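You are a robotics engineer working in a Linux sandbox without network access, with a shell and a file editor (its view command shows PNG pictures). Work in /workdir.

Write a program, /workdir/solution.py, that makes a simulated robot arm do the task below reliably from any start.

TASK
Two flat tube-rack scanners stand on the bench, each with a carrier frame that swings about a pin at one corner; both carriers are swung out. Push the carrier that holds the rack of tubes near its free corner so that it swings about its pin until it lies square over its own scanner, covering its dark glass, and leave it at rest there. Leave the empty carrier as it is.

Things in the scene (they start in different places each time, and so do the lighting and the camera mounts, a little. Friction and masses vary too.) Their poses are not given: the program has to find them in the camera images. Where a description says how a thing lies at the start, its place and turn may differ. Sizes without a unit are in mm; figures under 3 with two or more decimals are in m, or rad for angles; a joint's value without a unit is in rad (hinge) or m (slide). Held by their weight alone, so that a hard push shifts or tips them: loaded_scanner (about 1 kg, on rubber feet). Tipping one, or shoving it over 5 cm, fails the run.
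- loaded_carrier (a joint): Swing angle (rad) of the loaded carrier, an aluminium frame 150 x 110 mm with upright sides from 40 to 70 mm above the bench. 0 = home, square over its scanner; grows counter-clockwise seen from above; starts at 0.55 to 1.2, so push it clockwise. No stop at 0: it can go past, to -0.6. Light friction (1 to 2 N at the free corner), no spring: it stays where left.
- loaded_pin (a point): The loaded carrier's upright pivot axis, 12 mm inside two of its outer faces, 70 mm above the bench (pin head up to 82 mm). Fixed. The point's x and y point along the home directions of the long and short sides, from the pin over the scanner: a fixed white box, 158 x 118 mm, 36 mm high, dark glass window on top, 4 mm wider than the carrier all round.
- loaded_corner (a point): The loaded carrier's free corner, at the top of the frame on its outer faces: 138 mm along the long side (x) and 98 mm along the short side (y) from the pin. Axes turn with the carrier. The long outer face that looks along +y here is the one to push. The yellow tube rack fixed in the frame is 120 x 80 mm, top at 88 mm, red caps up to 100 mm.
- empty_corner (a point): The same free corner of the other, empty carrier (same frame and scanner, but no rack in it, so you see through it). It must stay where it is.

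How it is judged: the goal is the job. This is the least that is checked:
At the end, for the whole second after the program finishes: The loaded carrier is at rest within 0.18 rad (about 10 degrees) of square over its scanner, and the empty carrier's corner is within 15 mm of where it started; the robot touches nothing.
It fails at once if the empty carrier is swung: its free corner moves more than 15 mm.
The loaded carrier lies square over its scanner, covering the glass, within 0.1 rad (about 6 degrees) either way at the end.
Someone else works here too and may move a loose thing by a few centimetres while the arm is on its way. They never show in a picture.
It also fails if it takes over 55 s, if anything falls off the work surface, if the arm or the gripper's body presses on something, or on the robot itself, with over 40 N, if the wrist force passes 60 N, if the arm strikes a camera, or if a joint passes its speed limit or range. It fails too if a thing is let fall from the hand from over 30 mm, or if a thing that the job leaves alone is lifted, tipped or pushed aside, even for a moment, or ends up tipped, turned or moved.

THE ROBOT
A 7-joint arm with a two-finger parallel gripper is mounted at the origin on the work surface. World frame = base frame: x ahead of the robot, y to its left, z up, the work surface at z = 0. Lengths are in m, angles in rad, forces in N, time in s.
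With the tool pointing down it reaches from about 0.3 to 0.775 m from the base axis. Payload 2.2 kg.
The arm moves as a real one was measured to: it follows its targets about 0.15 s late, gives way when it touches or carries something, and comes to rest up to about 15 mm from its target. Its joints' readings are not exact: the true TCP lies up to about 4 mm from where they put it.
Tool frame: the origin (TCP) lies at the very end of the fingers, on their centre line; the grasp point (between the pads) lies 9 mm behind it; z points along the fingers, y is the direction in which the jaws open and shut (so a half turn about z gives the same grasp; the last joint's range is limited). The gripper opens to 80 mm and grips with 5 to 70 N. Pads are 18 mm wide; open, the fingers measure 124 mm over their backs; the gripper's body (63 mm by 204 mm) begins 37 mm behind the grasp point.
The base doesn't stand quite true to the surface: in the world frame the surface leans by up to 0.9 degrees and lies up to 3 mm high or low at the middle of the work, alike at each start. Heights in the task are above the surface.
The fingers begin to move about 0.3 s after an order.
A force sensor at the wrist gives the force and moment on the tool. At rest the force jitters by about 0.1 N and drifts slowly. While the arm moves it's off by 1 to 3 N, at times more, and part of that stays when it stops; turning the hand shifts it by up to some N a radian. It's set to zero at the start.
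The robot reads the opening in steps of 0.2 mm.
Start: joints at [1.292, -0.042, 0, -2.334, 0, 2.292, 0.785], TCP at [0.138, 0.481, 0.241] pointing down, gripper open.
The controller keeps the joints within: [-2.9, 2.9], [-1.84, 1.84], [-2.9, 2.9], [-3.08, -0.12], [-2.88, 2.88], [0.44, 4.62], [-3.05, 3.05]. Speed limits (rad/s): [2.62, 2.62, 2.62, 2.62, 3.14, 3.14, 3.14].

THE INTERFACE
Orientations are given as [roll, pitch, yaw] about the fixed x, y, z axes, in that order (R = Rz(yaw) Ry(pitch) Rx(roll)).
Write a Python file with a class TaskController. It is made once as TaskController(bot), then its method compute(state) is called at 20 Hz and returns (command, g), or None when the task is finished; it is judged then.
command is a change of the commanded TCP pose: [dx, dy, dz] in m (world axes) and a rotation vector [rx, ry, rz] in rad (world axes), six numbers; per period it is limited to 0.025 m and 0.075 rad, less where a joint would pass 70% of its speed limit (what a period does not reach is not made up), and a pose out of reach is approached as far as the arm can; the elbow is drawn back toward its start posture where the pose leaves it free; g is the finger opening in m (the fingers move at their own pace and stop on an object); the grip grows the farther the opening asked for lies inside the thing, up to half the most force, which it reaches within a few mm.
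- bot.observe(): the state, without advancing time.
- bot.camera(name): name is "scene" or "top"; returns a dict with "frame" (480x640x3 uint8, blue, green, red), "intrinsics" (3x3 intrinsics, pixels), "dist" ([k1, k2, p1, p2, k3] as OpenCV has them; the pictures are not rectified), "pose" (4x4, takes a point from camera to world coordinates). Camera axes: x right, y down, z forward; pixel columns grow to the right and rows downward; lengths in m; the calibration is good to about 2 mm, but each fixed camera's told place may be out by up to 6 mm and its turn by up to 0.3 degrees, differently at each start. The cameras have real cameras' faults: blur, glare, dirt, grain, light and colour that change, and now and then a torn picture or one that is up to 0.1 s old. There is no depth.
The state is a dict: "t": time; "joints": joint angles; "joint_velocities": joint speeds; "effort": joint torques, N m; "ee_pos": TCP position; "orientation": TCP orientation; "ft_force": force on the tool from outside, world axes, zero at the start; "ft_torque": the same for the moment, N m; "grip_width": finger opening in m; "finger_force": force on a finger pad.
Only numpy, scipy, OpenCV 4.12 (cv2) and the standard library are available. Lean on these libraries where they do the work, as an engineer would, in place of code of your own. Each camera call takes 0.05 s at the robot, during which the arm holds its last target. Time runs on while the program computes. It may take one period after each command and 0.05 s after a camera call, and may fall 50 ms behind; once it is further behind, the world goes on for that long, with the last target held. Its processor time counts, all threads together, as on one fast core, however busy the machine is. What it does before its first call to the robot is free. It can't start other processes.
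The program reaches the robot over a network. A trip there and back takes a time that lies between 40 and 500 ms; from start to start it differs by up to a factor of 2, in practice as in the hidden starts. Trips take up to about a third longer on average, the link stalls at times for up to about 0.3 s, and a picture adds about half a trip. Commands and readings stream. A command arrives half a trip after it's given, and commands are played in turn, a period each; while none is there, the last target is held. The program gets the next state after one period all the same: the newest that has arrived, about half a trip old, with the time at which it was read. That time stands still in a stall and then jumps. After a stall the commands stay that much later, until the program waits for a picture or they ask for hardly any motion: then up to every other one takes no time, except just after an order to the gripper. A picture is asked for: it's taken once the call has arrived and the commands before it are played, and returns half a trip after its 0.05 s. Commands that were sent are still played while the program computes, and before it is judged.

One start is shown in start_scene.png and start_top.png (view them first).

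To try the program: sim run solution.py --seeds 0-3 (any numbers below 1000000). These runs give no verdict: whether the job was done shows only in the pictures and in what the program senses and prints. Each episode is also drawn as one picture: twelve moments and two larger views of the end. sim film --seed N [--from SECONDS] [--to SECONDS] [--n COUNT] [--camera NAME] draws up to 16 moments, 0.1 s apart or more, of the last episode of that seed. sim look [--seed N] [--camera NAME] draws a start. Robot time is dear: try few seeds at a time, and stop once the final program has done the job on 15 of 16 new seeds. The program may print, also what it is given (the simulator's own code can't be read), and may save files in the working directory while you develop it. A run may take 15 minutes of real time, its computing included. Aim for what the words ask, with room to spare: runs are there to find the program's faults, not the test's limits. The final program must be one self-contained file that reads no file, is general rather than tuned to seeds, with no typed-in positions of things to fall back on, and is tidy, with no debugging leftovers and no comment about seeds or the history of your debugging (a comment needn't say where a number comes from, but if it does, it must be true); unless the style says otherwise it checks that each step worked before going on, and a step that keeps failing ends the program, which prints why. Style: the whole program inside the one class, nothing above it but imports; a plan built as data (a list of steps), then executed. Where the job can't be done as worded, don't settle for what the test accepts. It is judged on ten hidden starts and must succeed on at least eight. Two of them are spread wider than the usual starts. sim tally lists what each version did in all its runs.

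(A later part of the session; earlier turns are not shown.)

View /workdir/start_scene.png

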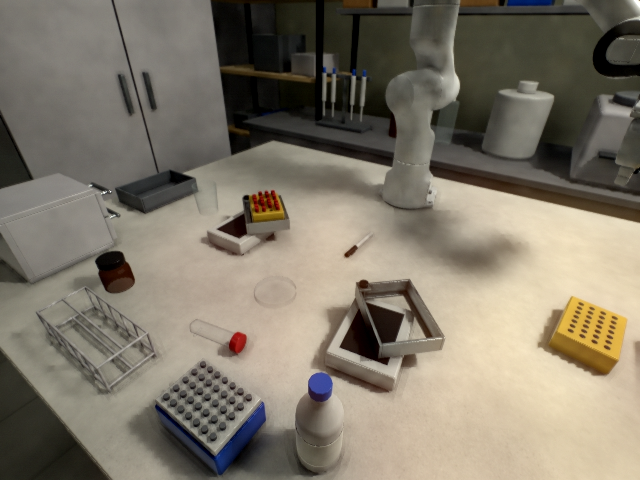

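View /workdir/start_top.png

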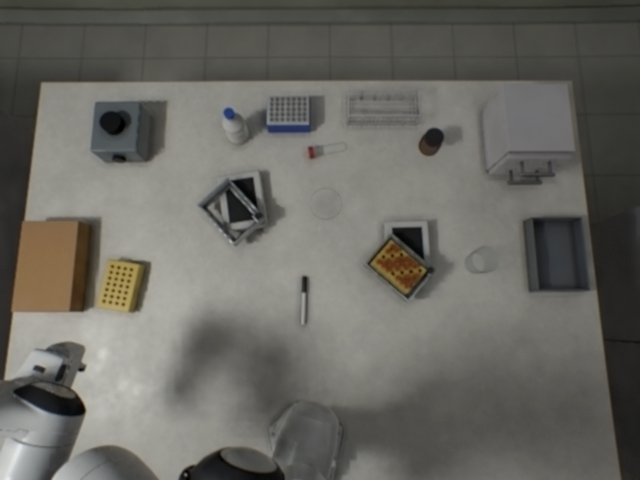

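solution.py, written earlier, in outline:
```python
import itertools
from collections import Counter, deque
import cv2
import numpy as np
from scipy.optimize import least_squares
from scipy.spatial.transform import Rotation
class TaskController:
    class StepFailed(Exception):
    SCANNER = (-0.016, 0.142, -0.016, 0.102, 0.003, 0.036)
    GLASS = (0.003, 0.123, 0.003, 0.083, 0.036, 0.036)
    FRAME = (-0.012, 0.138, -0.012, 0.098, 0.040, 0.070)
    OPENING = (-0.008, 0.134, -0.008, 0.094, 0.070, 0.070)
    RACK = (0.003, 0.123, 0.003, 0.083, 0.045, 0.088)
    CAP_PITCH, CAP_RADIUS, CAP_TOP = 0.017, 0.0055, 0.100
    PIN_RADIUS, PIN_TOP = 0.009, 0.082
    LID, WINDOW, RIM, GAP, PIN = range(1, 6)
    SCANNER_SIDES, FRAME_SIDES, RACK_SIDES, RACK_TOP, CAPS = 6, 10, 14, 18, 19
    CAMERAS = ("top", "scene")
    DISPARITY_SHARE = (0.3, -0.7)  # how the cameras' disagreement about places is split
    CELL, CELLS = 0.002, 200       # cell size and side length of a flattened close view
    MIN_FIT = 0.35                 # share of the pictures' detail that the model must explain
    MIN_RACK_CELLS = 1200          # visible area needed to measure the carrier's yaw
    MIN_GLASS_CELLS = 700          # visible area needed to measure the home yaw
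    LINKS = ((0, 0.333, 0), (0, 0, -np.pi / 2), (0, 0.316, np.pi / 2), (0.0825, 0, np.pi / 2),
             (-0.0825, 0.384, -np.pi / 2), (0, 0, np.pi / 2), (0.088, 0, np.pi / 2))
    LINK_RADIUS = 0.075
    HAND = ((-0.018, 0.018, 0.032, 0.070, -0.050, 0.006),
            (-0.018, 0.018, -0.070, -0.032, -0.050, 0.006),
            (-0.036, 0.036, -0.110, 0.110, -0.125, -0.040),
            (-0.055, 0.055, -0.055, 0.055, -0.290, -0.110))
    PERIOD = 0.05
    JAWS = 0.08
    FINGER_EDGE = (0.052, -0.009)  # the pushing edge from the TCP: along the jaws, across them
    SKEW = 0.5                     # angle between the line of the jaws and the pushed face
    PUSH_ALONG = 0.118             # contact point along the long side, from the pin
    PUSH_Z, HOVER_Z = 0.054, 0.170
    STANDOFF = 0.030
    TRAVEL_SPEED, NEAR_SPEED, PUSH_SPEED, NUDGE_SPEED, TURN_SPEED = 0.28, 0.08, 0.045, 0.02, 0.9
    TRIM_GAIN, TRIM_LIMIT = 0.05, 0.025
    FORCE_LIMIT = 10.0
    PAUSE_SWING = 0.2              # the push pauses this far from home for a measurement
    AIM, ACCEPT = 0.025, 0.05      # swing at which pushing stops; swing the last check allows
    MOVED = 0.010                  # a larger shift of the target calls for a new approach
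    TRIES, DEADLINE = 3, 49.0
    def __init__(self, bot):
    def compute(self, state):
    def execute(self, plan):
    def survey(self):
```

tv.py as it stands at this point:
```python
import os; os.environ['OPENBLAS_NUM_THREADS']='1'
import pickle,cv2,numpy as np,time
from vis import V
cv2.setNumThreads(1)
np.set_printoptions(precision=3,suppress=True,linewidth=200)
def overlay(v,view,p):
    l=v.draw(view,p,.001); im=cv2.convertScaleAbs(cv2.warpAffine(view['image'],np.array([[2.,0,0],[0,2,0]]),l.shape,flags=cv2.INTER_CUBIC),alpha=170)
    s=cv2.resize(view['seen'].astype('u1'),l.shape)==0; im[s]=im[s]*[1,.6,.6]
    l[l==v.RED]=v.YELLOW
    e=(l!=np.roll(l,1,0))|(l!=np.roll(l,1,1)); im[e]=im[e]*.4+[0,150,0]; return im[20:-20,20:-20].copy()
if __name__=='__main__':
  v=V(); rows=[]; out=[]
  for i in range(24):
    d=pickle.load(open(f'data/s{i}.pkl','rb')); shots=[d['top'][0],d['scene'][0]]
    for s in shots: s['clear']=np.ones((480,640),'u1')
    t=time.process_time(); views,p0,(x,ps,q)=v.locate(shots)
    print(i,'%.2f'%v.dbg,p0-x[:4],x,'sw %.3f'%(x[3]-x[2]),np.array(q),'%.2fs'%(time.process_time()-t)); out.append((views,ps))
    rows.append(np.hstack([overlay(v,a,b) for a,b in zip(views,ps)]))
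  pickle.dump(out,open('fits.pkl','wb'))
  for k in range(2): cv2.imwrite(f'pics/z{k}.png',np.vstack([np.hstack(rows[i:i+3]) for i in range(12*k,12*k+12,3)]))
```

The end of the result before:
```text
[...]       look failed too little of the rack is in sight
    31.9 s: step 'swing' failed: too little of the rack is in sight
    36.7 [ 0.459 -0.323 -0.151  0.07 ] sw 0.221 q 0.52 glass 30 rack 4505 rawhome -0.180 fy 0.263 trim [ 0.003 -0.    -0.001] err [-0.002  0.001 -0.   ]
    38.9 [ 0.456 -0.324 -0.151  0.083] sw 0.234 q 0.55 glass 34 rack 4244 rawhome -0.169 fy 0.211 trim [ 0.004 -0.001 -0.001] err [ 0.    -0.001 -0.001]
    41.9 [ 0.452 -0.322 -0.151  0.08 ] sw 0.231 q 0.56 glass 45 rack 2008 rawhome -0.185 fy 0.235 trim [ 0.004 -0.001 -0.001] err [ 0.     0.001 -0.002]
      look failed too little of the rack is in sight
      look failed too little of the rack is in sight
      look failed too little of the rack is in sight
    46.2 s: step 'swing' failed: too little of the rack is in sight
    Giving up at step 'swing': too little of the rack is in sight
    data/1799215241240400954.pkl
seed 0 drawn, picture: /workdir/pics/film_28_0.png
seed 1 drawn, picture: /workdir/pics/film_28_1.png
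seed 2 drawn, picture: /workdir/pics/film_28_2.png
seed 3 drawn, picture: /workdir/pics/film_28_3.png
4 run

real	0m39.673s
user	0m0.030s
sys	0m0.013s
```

View /workdir/pics/film_28_2.png

```bash
cd /workdir; cat > show.py <<'E'
import os,sys; os.environ['OPENBLAS_NUM_THREADS']='1'
import pickle,cv2,numpy as np,time
from solution import TaskController as T
cv2.setNumThreads(1)
np.set_printoptions(precision=3,suppress=True,linewidth=200)
class B:
    def __init__(s,st): s.st=st
    def observe(s): return s.st
def mk(e):
    v=T(B(e['state'])); v.pose=e['pose']; v.disparity=e['disp']; v.goal=e['goal']; v.side=e['side']; v.wrist=e['wrist']; return v
def overlay(v,view,p):
    l=v.draw(view,p,.001); im=cv2.convertScaleAbs(cv2.warpAffine(view['image'],np.array([[2.,0,0],[0,2,0]]),l.shape,flags=cv2.INTER_CUBIC),alpha=170)
    s=cv2.resize(view['seen'].astype('u1'),l.shape)==0; im[s]=im[s]*[1,.7,.7]
    l[l==v.CAPS]=v.RACK_TOP
    e=(l!=np.roll(l,1,0))|(l!=np.roll(l,1,1)); im[e]=im[e]*.4+[0,150,0]; return im[40:-40,40:-40].copy()
def pair(e,txt=''):
    v=mk(e); p,d=e['out'] or (e['pose'],e['disp']); c=v.place(v.rack_centre,p[:2],p[3])[:2]
    im=np.hstack([overlay(v,v.close_view(s,c),p+k*np.r_[d,0,0]) for s,k in zip(e['shots'],v.DISPARITY_SHARE)])
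    cv2.putText(im,txt+' %.1f %s'%(e['state']['t'],'' if e['out'] else 'FAIL'),(4,20),0,.7,(0,0,255),2); return im
def sheet(ims,f='pics/show.png'):
    while len(ims)%3: ims.append(ims[0]*0)
    cv2.imwrite(f,np.vstack([np.hstack(ims[i:i+3]) for i in range(0,len(ims),3)]))
def load(s): return pickle.load(open(f'data/r{s}.pkl','rb'))
if __name__=='__main__':
    sheet([pair(load(a.split(':')[0])[1][int(k)],a.split(':')[0]) for a in sys.argv[1:] for k in a.split(':')[1].split(',')])
E
python3 show.py 0:2,4,8 1:2,3,6 2:2,3,6 3:2,3,6
python3 - <<'E'
from show import *
for s in(2,1):
  L,_=load(s)
  for r in L[(L[:,0]>7)&(L[:,0]<21)][::5]: print(r[0].round(1),r[1:4],r[4:7],r[7:11],r[11:14],r[14:17].round(1))
E
```

View /workdir/pics/show.png

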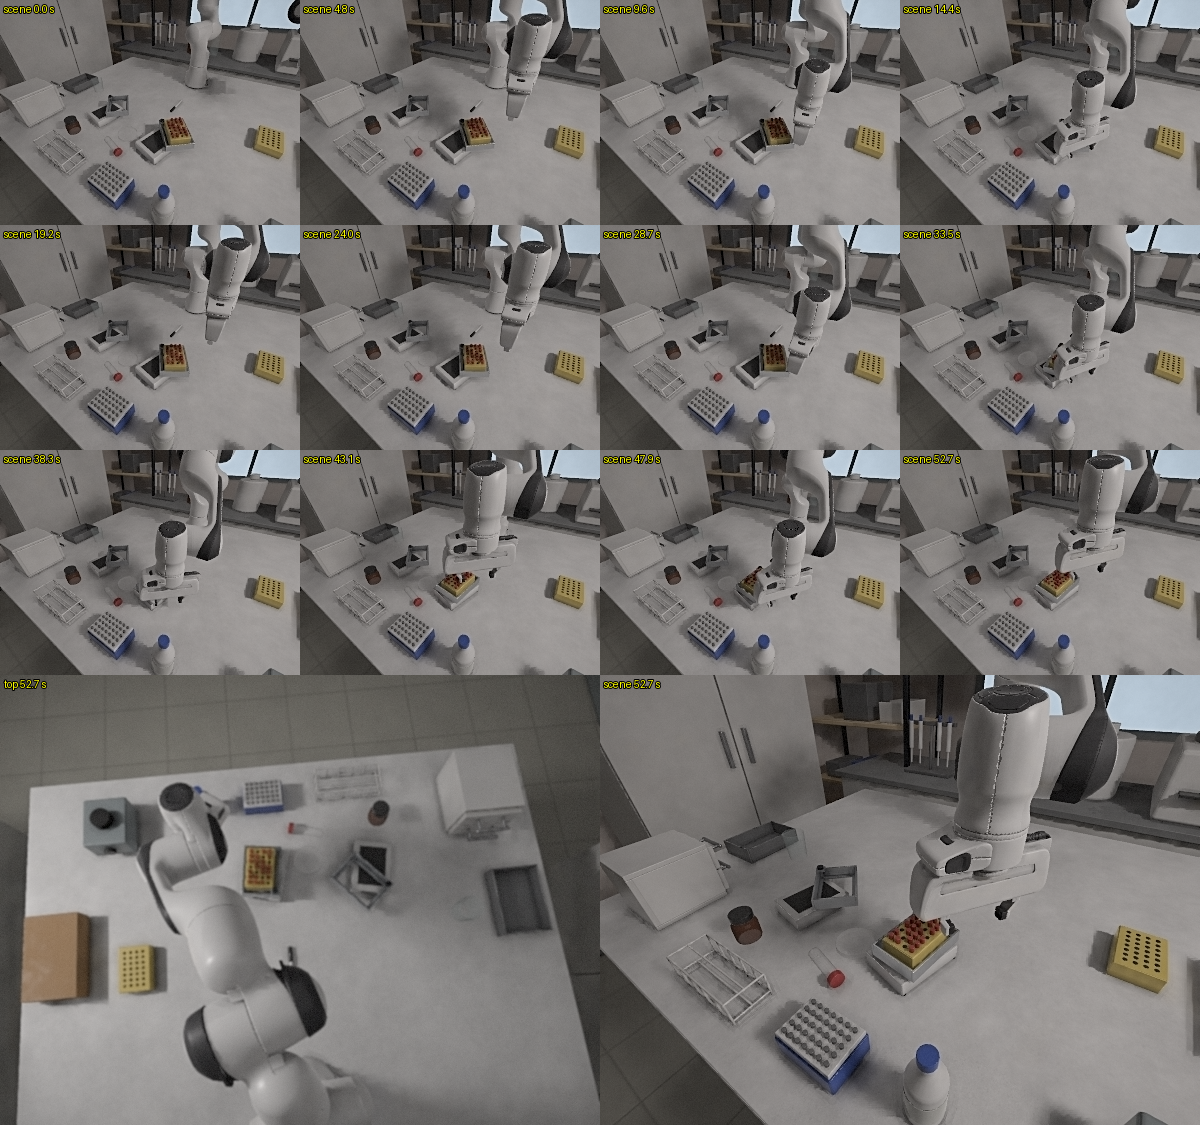

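```text
7.0 [0.506 0.229 0.056] [-3.125  0.009  1.784] [0.507 0.23  0.054 1.799] [ 0.005  0.001 -0.   ] [ 0.3  0.1 -0.2]
8.3 [0.508 0.231 0.055] [-3.128  0.002  1.783] [0.508 0.229 0.054 1.799] [ 0.005  0.001 -0.   ] [-0.   0.1 -0. ]
8.6 [0.508 0.231 0.055] [-3.128  0.002  1.783] [0.515 0.22  0.054 1.801] [ 0.005  0.001 -0.   ] [ 0.   0.1 -0. ]
8.8 [0.511 0.226 0.055] [-3.13   0.002  1.78 ] [0.518 0.217 0.054 1.801] [ 0.004  0.001 -0.   ] [ 0.  -0.1  0. ]
9.1 [0.518 0.216 0.056] [-3.133  0.001  1.78 ] [0.521 0.217 0.054 1.782] [ 0.004  0.001 -0.001] [ 0.4 -0.6 -0. ]
9.3 [0.519 0.217 0.055] [-3.133 -0.001  1.782] [0.528 0.219 0.054 1.736] [ 0.004  0.001 -0.001] [-0.2  0.1 -0.1]
9.6 [0.524 0.218 0.055] [-3.139 -0.002  1.78 ] [0.539 0.221 0.054 1.667] [ 0.004  0.001 -0.001] [ 0.5 -0.1 -0. ]
9.8 [0.534 0.221 0.055] [ 3.133 -0.004  1.737] [0.553 0.222 0.054 1.579] [ 0.004  0.001 -0.002] [-0.3 -0.5 -0.8]
10.1 [0.547 0.223 0.054] [ 3.12  -0.006  1.666] [0.57  0.221 0.054 1.48 ] [ 0.005  0.001 -0.002] [-0.4 -0.2  1.1]
10.3 [0.562 0.223 0.054] [ 3.118 -0.005  1.578] [0.587 0.217 0.054 1.375] [ 0.005  0.    -0.002] [ 0.2 -0.2 -0.6]
10.6 [0.58  0.219 0.054] [ 3.117 -0.005  1.476] [0.603 0.211 0.054 1.272] [ 0.005  0.    -0.002] [-0.   0.3 -0.6]
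10.8 [0.597 0.214 0.054] [ 3.117 -0.007  1.372] [0.617 0.203 0.054 1.179] [ 0.005  0.    -0.002] [ 0.1 -0.5  0.5]
11.1 [0.613 0.207 0.054] [ 3.118 -0.008  1.272] [0.629 0.196 0.054 1.102] [ 0.005  0.    -0.002] [-0.8 -0.2  0.8]
11.3 [0.626 0.199 0.053] [ 3.12  -0.009  1.183] [0.636 0.189 0.054 1.046] [ 0.004  0.    -0.002] [-1.7  0.9  1. ]
11.6 [0.634 0.194 0.053] [ 3.123 -0.01   1.111] [0.64  0.186 0.054 1.016] [ 0.004 -0.    -0.001] [-1.   1.3  0. ]
11.8 [0.641 0.189 0.053] [ 3.123 -0.012  1.061] [0.641 0.185 0.054 1.011] [ 0.004 -0.    -0.001] [-0.4  2.   0.7]
12.1 [0.644 0.187 0.053] [ 3.122 -0.013  1.036] [0.641 0.185 0.054 1.011] [ 0.003 -0.001 -0.001] [-0.2  2.5  0.3]
12.3 [0.644 0.187 0.053] [ 3.125 -0.015  1.03 ] [0.641 0.185 0.054 1.011] [ 0.002 -0.002 -0.001] [-0.7  2.1  1.3]
12.6 [0.644 0.187 0.053] [ 3.129 -0.019  1.027] [0.641 0.185 0.054 1.011] [ 0.001 -0.002 -0.001] [-0.5  1.8  1.8]
12.8 [0.644 0.187 0.053] [ 3.133 -0.021  1.025] [0.641 0.185 0.054 1.011] [ 0.001 -0.003 -0.   ] [-0.5  1.8  2. ]
13.1 [0.644 0.187 0.052] [ 3.134 -0.021  1.025] [0.641 0.185 0.054 1.011] [-0.    -0.003  0.   ] [-0.3  1.9  1.8]
13.3 [0.644 0.187 0.052] [ 3.134 -0.021  1.024] [0.641 0.185 0.054 1.011] [-0.001 -0.004  0.001] [-0.3  2.2  1.9]
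13.6 [0.644 0.187 0.052] [ 3.135 -0.021  1.024] [0.641 0.185 0.054 1.011] [-0.001 -0.004  0.001] [-0.5  2.4  2.1]
15.9 [0.644 0.187 0.052] [ 3.136 -0.022  1.023] [0.641 0.187 0.054 1.011] [-0.002 -0.004  0.002] [-0.2  2.6  1.6]
16.2 [0.644 0.187 0.052] [ 3.136 -0.022  1.023] [0.642 0.199 0.054 1.011] [-0.003 -0.004  0.002] [-0.1  2.5  1.5]
16.4 [0.643 0.189 0.052] [ 3.134 -0.02   1.026] [0.642 0.205 0.055 1.011] [-0.003 -0.004  0.003] [ 0.2 -0.6 -0.2]
16.7 [0.641 0.201 0.053] [ 3.137 -0.026  1.027] [0.642 0.205 0.075 1.011] [-0.003 -0.004  0.003] [-0.4  0.2 -0.2]
16.9 [0.643 0.203 0.057] [ 3.134 -0.027  1.027] [0.642 0.205 0.117 1.011] [-0.003 -0.004  0.003] [-0.2 -0.5 -0.5]
17.2 [0.647 0.205 0.089] [ 3.132 -0.03   1.028] [0.642 0.205 0.164 1.011] [-0.004 -0.004  0.003] [-0.9 -0.9 -0.4]
17.4 [0.647 0.205 0.139] [ 3.134 -0.03   1.029] [0.642 0.205 0.194 1.011] [-0.005 -0.004  0.003] [-0.2  0.2 -1.2]
17.7 [0.644 0.205 0.182] [ 3.135 -0.028  1.029] [0.642 0.205 0.2   1.011] [-0.006 -0.004  0.002] [-0.3 -0.3  0.6]
17.9 [0.641 0.204 0.2  ] [ 3.137 -0.026  1.029] [0.642 0.205 0.2   1.011] [-0.006 -0.004  0.002] [-0.2 -0.4  0.7]
18.2 [0.64  0.203 0.2  ] [ 3.138 -0.023  1.029] [0.615 0.212 0.194 1.168] [-0.005 -0.003  0.002] [ 0.2 -0.3 -0.2]
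18.4 [0.637 0.206 0.198] [ 3.139 -0.017  1.041] [0.555 0.224 0.181 1.515] [-0.005 -0.003  0.002] [ 1.5 -0.2  1.3]
18.7 [0.596 0.222 0.183] [-3.11   0.01   1.254] [0.511 0.23  0.171 1.775] [-0.006 -0.004  0.003] [ 2.2 -0.6  1.4]
18.9 [0.533 0.233 0.171] [-3.099  0.003  1.582] [0.506 0.23  0.17  1.802] [-0.006 -0.005  0.005] [-0.2  1.6 -0.7]
19.2 [0.501 0.23  0.171] [-3.111 -0.003  1.758] [0.506 0.23  0.17  1.802] [-0.006 -0.006  0.005] [-0.9 -0.3  0.1]
19.4 [0.501 0.227 0.173] [-3.118 -0.004  1.78 ] [0.506 0.23  0.17  1.802] [-0.005 -0.006  0.004] [ 0.3 -0.  -0.2]
19.7 [0.5   0.227 0.173] [-3.117 -0.004  1.783] [0.506 0.23  0.17  1.802] [-0.003 -0.005  0.004] [ 0.   0.  -0.1]
19.9 [0.501 0.227 0.173] [-3.118 -0.004  1.784] [0.506 0.23  0.17  1.802] [-0.002 -0.004  0.003] [ 0.1  0.4 -0.2]
20.2 [0.502 0.226 0.173] [-3.12  -0.004  1.784] [0.506 0.23  0.17  1.802] [-0.001 -0.003  0.002] [ 0.1  0.3 -0.1]
20.4 [0.502 0.226 0.173] [-3.121 -0.004  1.784] [0.506 0.23  0.17  1.802] [ 0.    -0.002  0.001] [0.  0.2 0. ]
20.7 [0.502 0.226 0.173] [-3.123 -0.003  1.785] [0.506 0.23  0.17  1.802] [ 0.001 -0.001  0.001] [ 0.1  0.3 -0.3]
7.0 [ 0.513 -0.133  0.118] [-3.117 -0.009  1.921] [ 0.511 -0.133  0.074  1.938] [ 0.005 -0.002 -0.001] [ 0.8  0.9 -0.1]
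7.3 [ 0.511 -0.134  0.086] [-3.113 -0.003  1.928] [ 0.511 -0.133  0.057  1.939] [ 0.004 -0.001 -0.001] [ 0.3 -0.5 -0.6]
7.6 [ 0.51  -0.134  0.062] [-3.114 -0.002  1.93 ] [ 0.511 -0.133  0.054  1.939] [ 0.005 -0.001 -0.001] [ 0.   0.  -0.3]
7.8 [ 0.51  -0.134  0.053] [-3.118 -0.002  1.93 ] [ 0.511 -0.133  0.054  1.939] [ 0.005 -0.001 -0.001] [0.1 0.3 0.1]
9.1 [ 0.512 -0.133  0.053] [-3.124 -0.006  1.929] [ 0.515 -0.136  0.054  1.939] [ 0.005 -0.001 -0.001] [0.4 0.5 0.1]
9.3 [ 0.513 -0.133  0.054] [-3.126 -0.006  1.928] [ 0.524 -0.143  0.054  1.937] [ 0.005 -0.001 -0.001] [-0.1  0.6 -0.1]
9.6 [ 0.522 -0.14   0.056] [-3.139  0.     1.92 ] [ 0.527 -0.144  0.054  1.927] [ 0.005 -0.001 -0.001] [0.2 0.8 0.6]
9.8 [ 0.528 -0.144  0.054] [3.139 0.001 1.917] [ 0.536 -0.141  0.054  1.868] [ 0.005 -0.001 -0.001] [0.3 0.3 0.3]
10.1 [ 0.533 -0.143  0.054] [3.134 0.003 1.915] [ 0.552 -0.139  0.054  1.775] [ 0.005 -0.001 -0.001] [0.8 0.4 0.1]
10.3 [ 0.547 -0.141  0.055] [3.122 0.006 1.848] [ 0.57  -0.139  0.054  1.675] [ 0.004 -0.001 -0.001] [ 0.8 -0.2  0.2]
10.6 [ 0.564 -0.139  0.055] [3.123 0.003 1.755] [ 0.584 -0.142  0.054  1.6  ] [ 0.004 -0.    -0.002] [-0.6  1.6  0.2]
10.8 [ 0.579 -0.138  0.055] [3.123 0.001 1.674] [ 0.589 -0.144  0.054  1.572] [ 0.004 -0.001 -0.002] [-1.4  4.5  1.4]
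11.1 [ 0.591 -0.139  0.055] [3.122 0.001 1.62 ] [ 0.589 -0.144  0.054  1.572] [ 0.004 -0.002 -0.002] [-0.1  4.5  2.4]
11.3 [ 0.593 -0.139  0.055] [3.121 0.001 1.607] [ 0.589 -0.144  0.054  1.572] [ 0.003 -0.003 -0.002] [0.2 4.7 2.3]
11.6 [ 0.593 -0.139  0.055] [3.121 0.001 1.605] [ 0.589 -0.144  0.054  1.572] [ 0.002 -0.004 -0.002] [0.3 4.8 2.5]
11.8 [ 0.593 -0.141  0.055] [3.121 0.001 1.601] [ 0.589 -0.144  0.054  1.572] [ 0.001 -0.005 -0.003] [0.5 4.6 3. ]
12.1 [ 0.593 -0.142  0.055] [ 3.12  -0.002  1.599] [ 0.589 -0.144  0.054  1.572] [-0.    -0.005 -0.003] [0.9 5.  3.4]
12.3 [ 0.593 -0.142  0.054] [ 3.12  -0.005  1.597] [ 0.589 -0.144  0.054  1.572] [-0.001 -0.006 -0.003] [1.  5.2 4.7]
12.6 [ 0.593 -0.142  0.054] [ 3.119 -0.007  1.598] [ 0.589 -0.144  0.054  1.572] [-0.002 -0.006 -0.003] [1.2 5.9 5.5]
12.8 [ 0.592 -0.142  0.054] [ 3.119 -0.008  1.599] [ 0.589 -0.144  0.054  1.572] [-0.003 -0.007 -0.003] [1.5 6.  5.9]
14.8 [ 0.592 -0.142  0.054] [ 3.119 -0.009  1.6  ] [ 0.585 -0.136  0.054  1.572] [-0.004 -0.007 -0.003] [1.7 6.3 6.2]
15.0 [ 0.592 -0.142  0.054] [ 3.121 -0.008  1.598] [ 0.58  -0.126  0.054  1.572] [-0.005 -0.007 -0.003] [2.8 3.  2.7]
15.3 [ 0.581 -0.138  0.045] [-3.139 -0.01   1.588] [ 0.579 -0.126  0.064  1.572] [-0.004 -0.007 -0.002] [-0.4  0.6 -0.8]
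15.5 [ 0.58  -0.134  0.047] [-3.138 -0.011  1.587] [ 0.579 -0.126  0.099  1.572] [-0.004 -0.007  0.001] [-0.2  0.1 -0.6]
15.8 [ 0.587 -0.135  0.073] [ 3.121 -0.005  1.587] [ 0.579 -0.126  0.146  1.572] [-0.005 -0.005  0.001] [ 0.4  0.2 -1.8]
16.0 [ 0.588 -0.134  0.122] [ 3.119 -0.007  1.587] [ 0.579 -0.126  0.185  1.572] [-0.007 -0.002  0.001] [-0.1 -0.3 -0.8]
16.3 [ 0.584 -0.131  0.168] [ 3.121 -0.01   1.587] [ 0.579 -0.126  0.2    1.572] [-0.008 -0.001  0.001] [0.5 0.8 0.7]
16.6 [ 0.58  -0.129  0.197] [ 3.123 -0.012  1.588] [ 0.579 -0.126  0.2    1.572] [-0.009  0.     0.002] [-0.   0.2  0.3]
16.8 [ 0.577 -0.127  0.199] [ 3.127 -0.013  1.588] [ 0.568 -0.128  0.195  1.635] [-0.009  0.     0.002] [ 0.1  0.3 -0.2]
17.0 [ 0.575 -0.127  0.197] [ 3.132 -0.011  1.59 ] [ 0.523 -0.132  0.175  1.874] [-0.009  0.     0.002] [1.2 0.2 0.7]
17.3 [ 0.541 -0.131  0.179] [-3.111 -0.021  1.722] [ 0.512 -0.133  0.17   1.937] [-0.009  0.     0.003] [ 1.3 -0.2 -0.6]
17.6 [ 0.506 -0.134  0.166] [-3.117 -0.028  1.886] [ 0.512 -0.133  0.17   1.937] [-0.008  0.001  0.004] [-0.4  0.7 -1.4]
17.8 [ 0.505 -0.13   0.172] [-3.126 -0.021  1.914] [ 0.512 -0.133  0.17   1.937] [-0.006  0.001  0.004] [0.3 0.8 0.1]
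18.0 [ 0.505 -0.13   0.172] [-3.126 -0.021  1.916] [ 0.512 -0.133  0.17   1.937] [-0.005  0.     0.003] [0.5 0.7 0. ]
18.3 [ 0.505 -0.131  0.172] [-3.127 -0.02   1.916] [ 0.512 -0.133  0.17   1.937] [-0.003 -0.     0.003] [ 0.5  0.5 -0.1]
18.6 [ 0.506 -0.131  0.172] [-3.129 -0.019  1.916] [ 0.512 -0.133  0.17   1.937] [-0.001 -0.001  0.002] [0.3 0.6 0.1]
18.8 [ 0.506 -0.131  0.172] [-3.13  -0.018  1.916] [ 0.512 -0.133  0.17   1.937] [-0.    -0.001  0.002] [ 0.4  0.4 -0.1]
19.0 [ 0.506 -0.131  0.172] [-3.132 -0.017  1.916] [ 0.512 -0.133  0.17   1.937] [ 0.001 -0.002  0.001] [ 0.4  0.6 -0.1]
20.3 [ 0.509 -0.132  0.172] [-3.132 -0.017  1.916] [ 0.514 -0.132  0.17   1.921] [ 0.002 -0.002  0.001] [ 0.3  0.5 -0. ]
20.6 [ 0.509 -0.132  0.172] [-3.132 -0.016  1.916] [ 0.536 -0.127  0.17   1.792] [ 0.003 -0.002  0.   ] [ 0.1  0.3 -0.1]
20.8 [ 0.521 -0.131  0.174] [ 3.141 -0.01   1.878] [ 0.546 -0.124  0.17   1.732] [ 0.003 -0.002 -0.   ] [-0.4 -0.2 -0.1]
```

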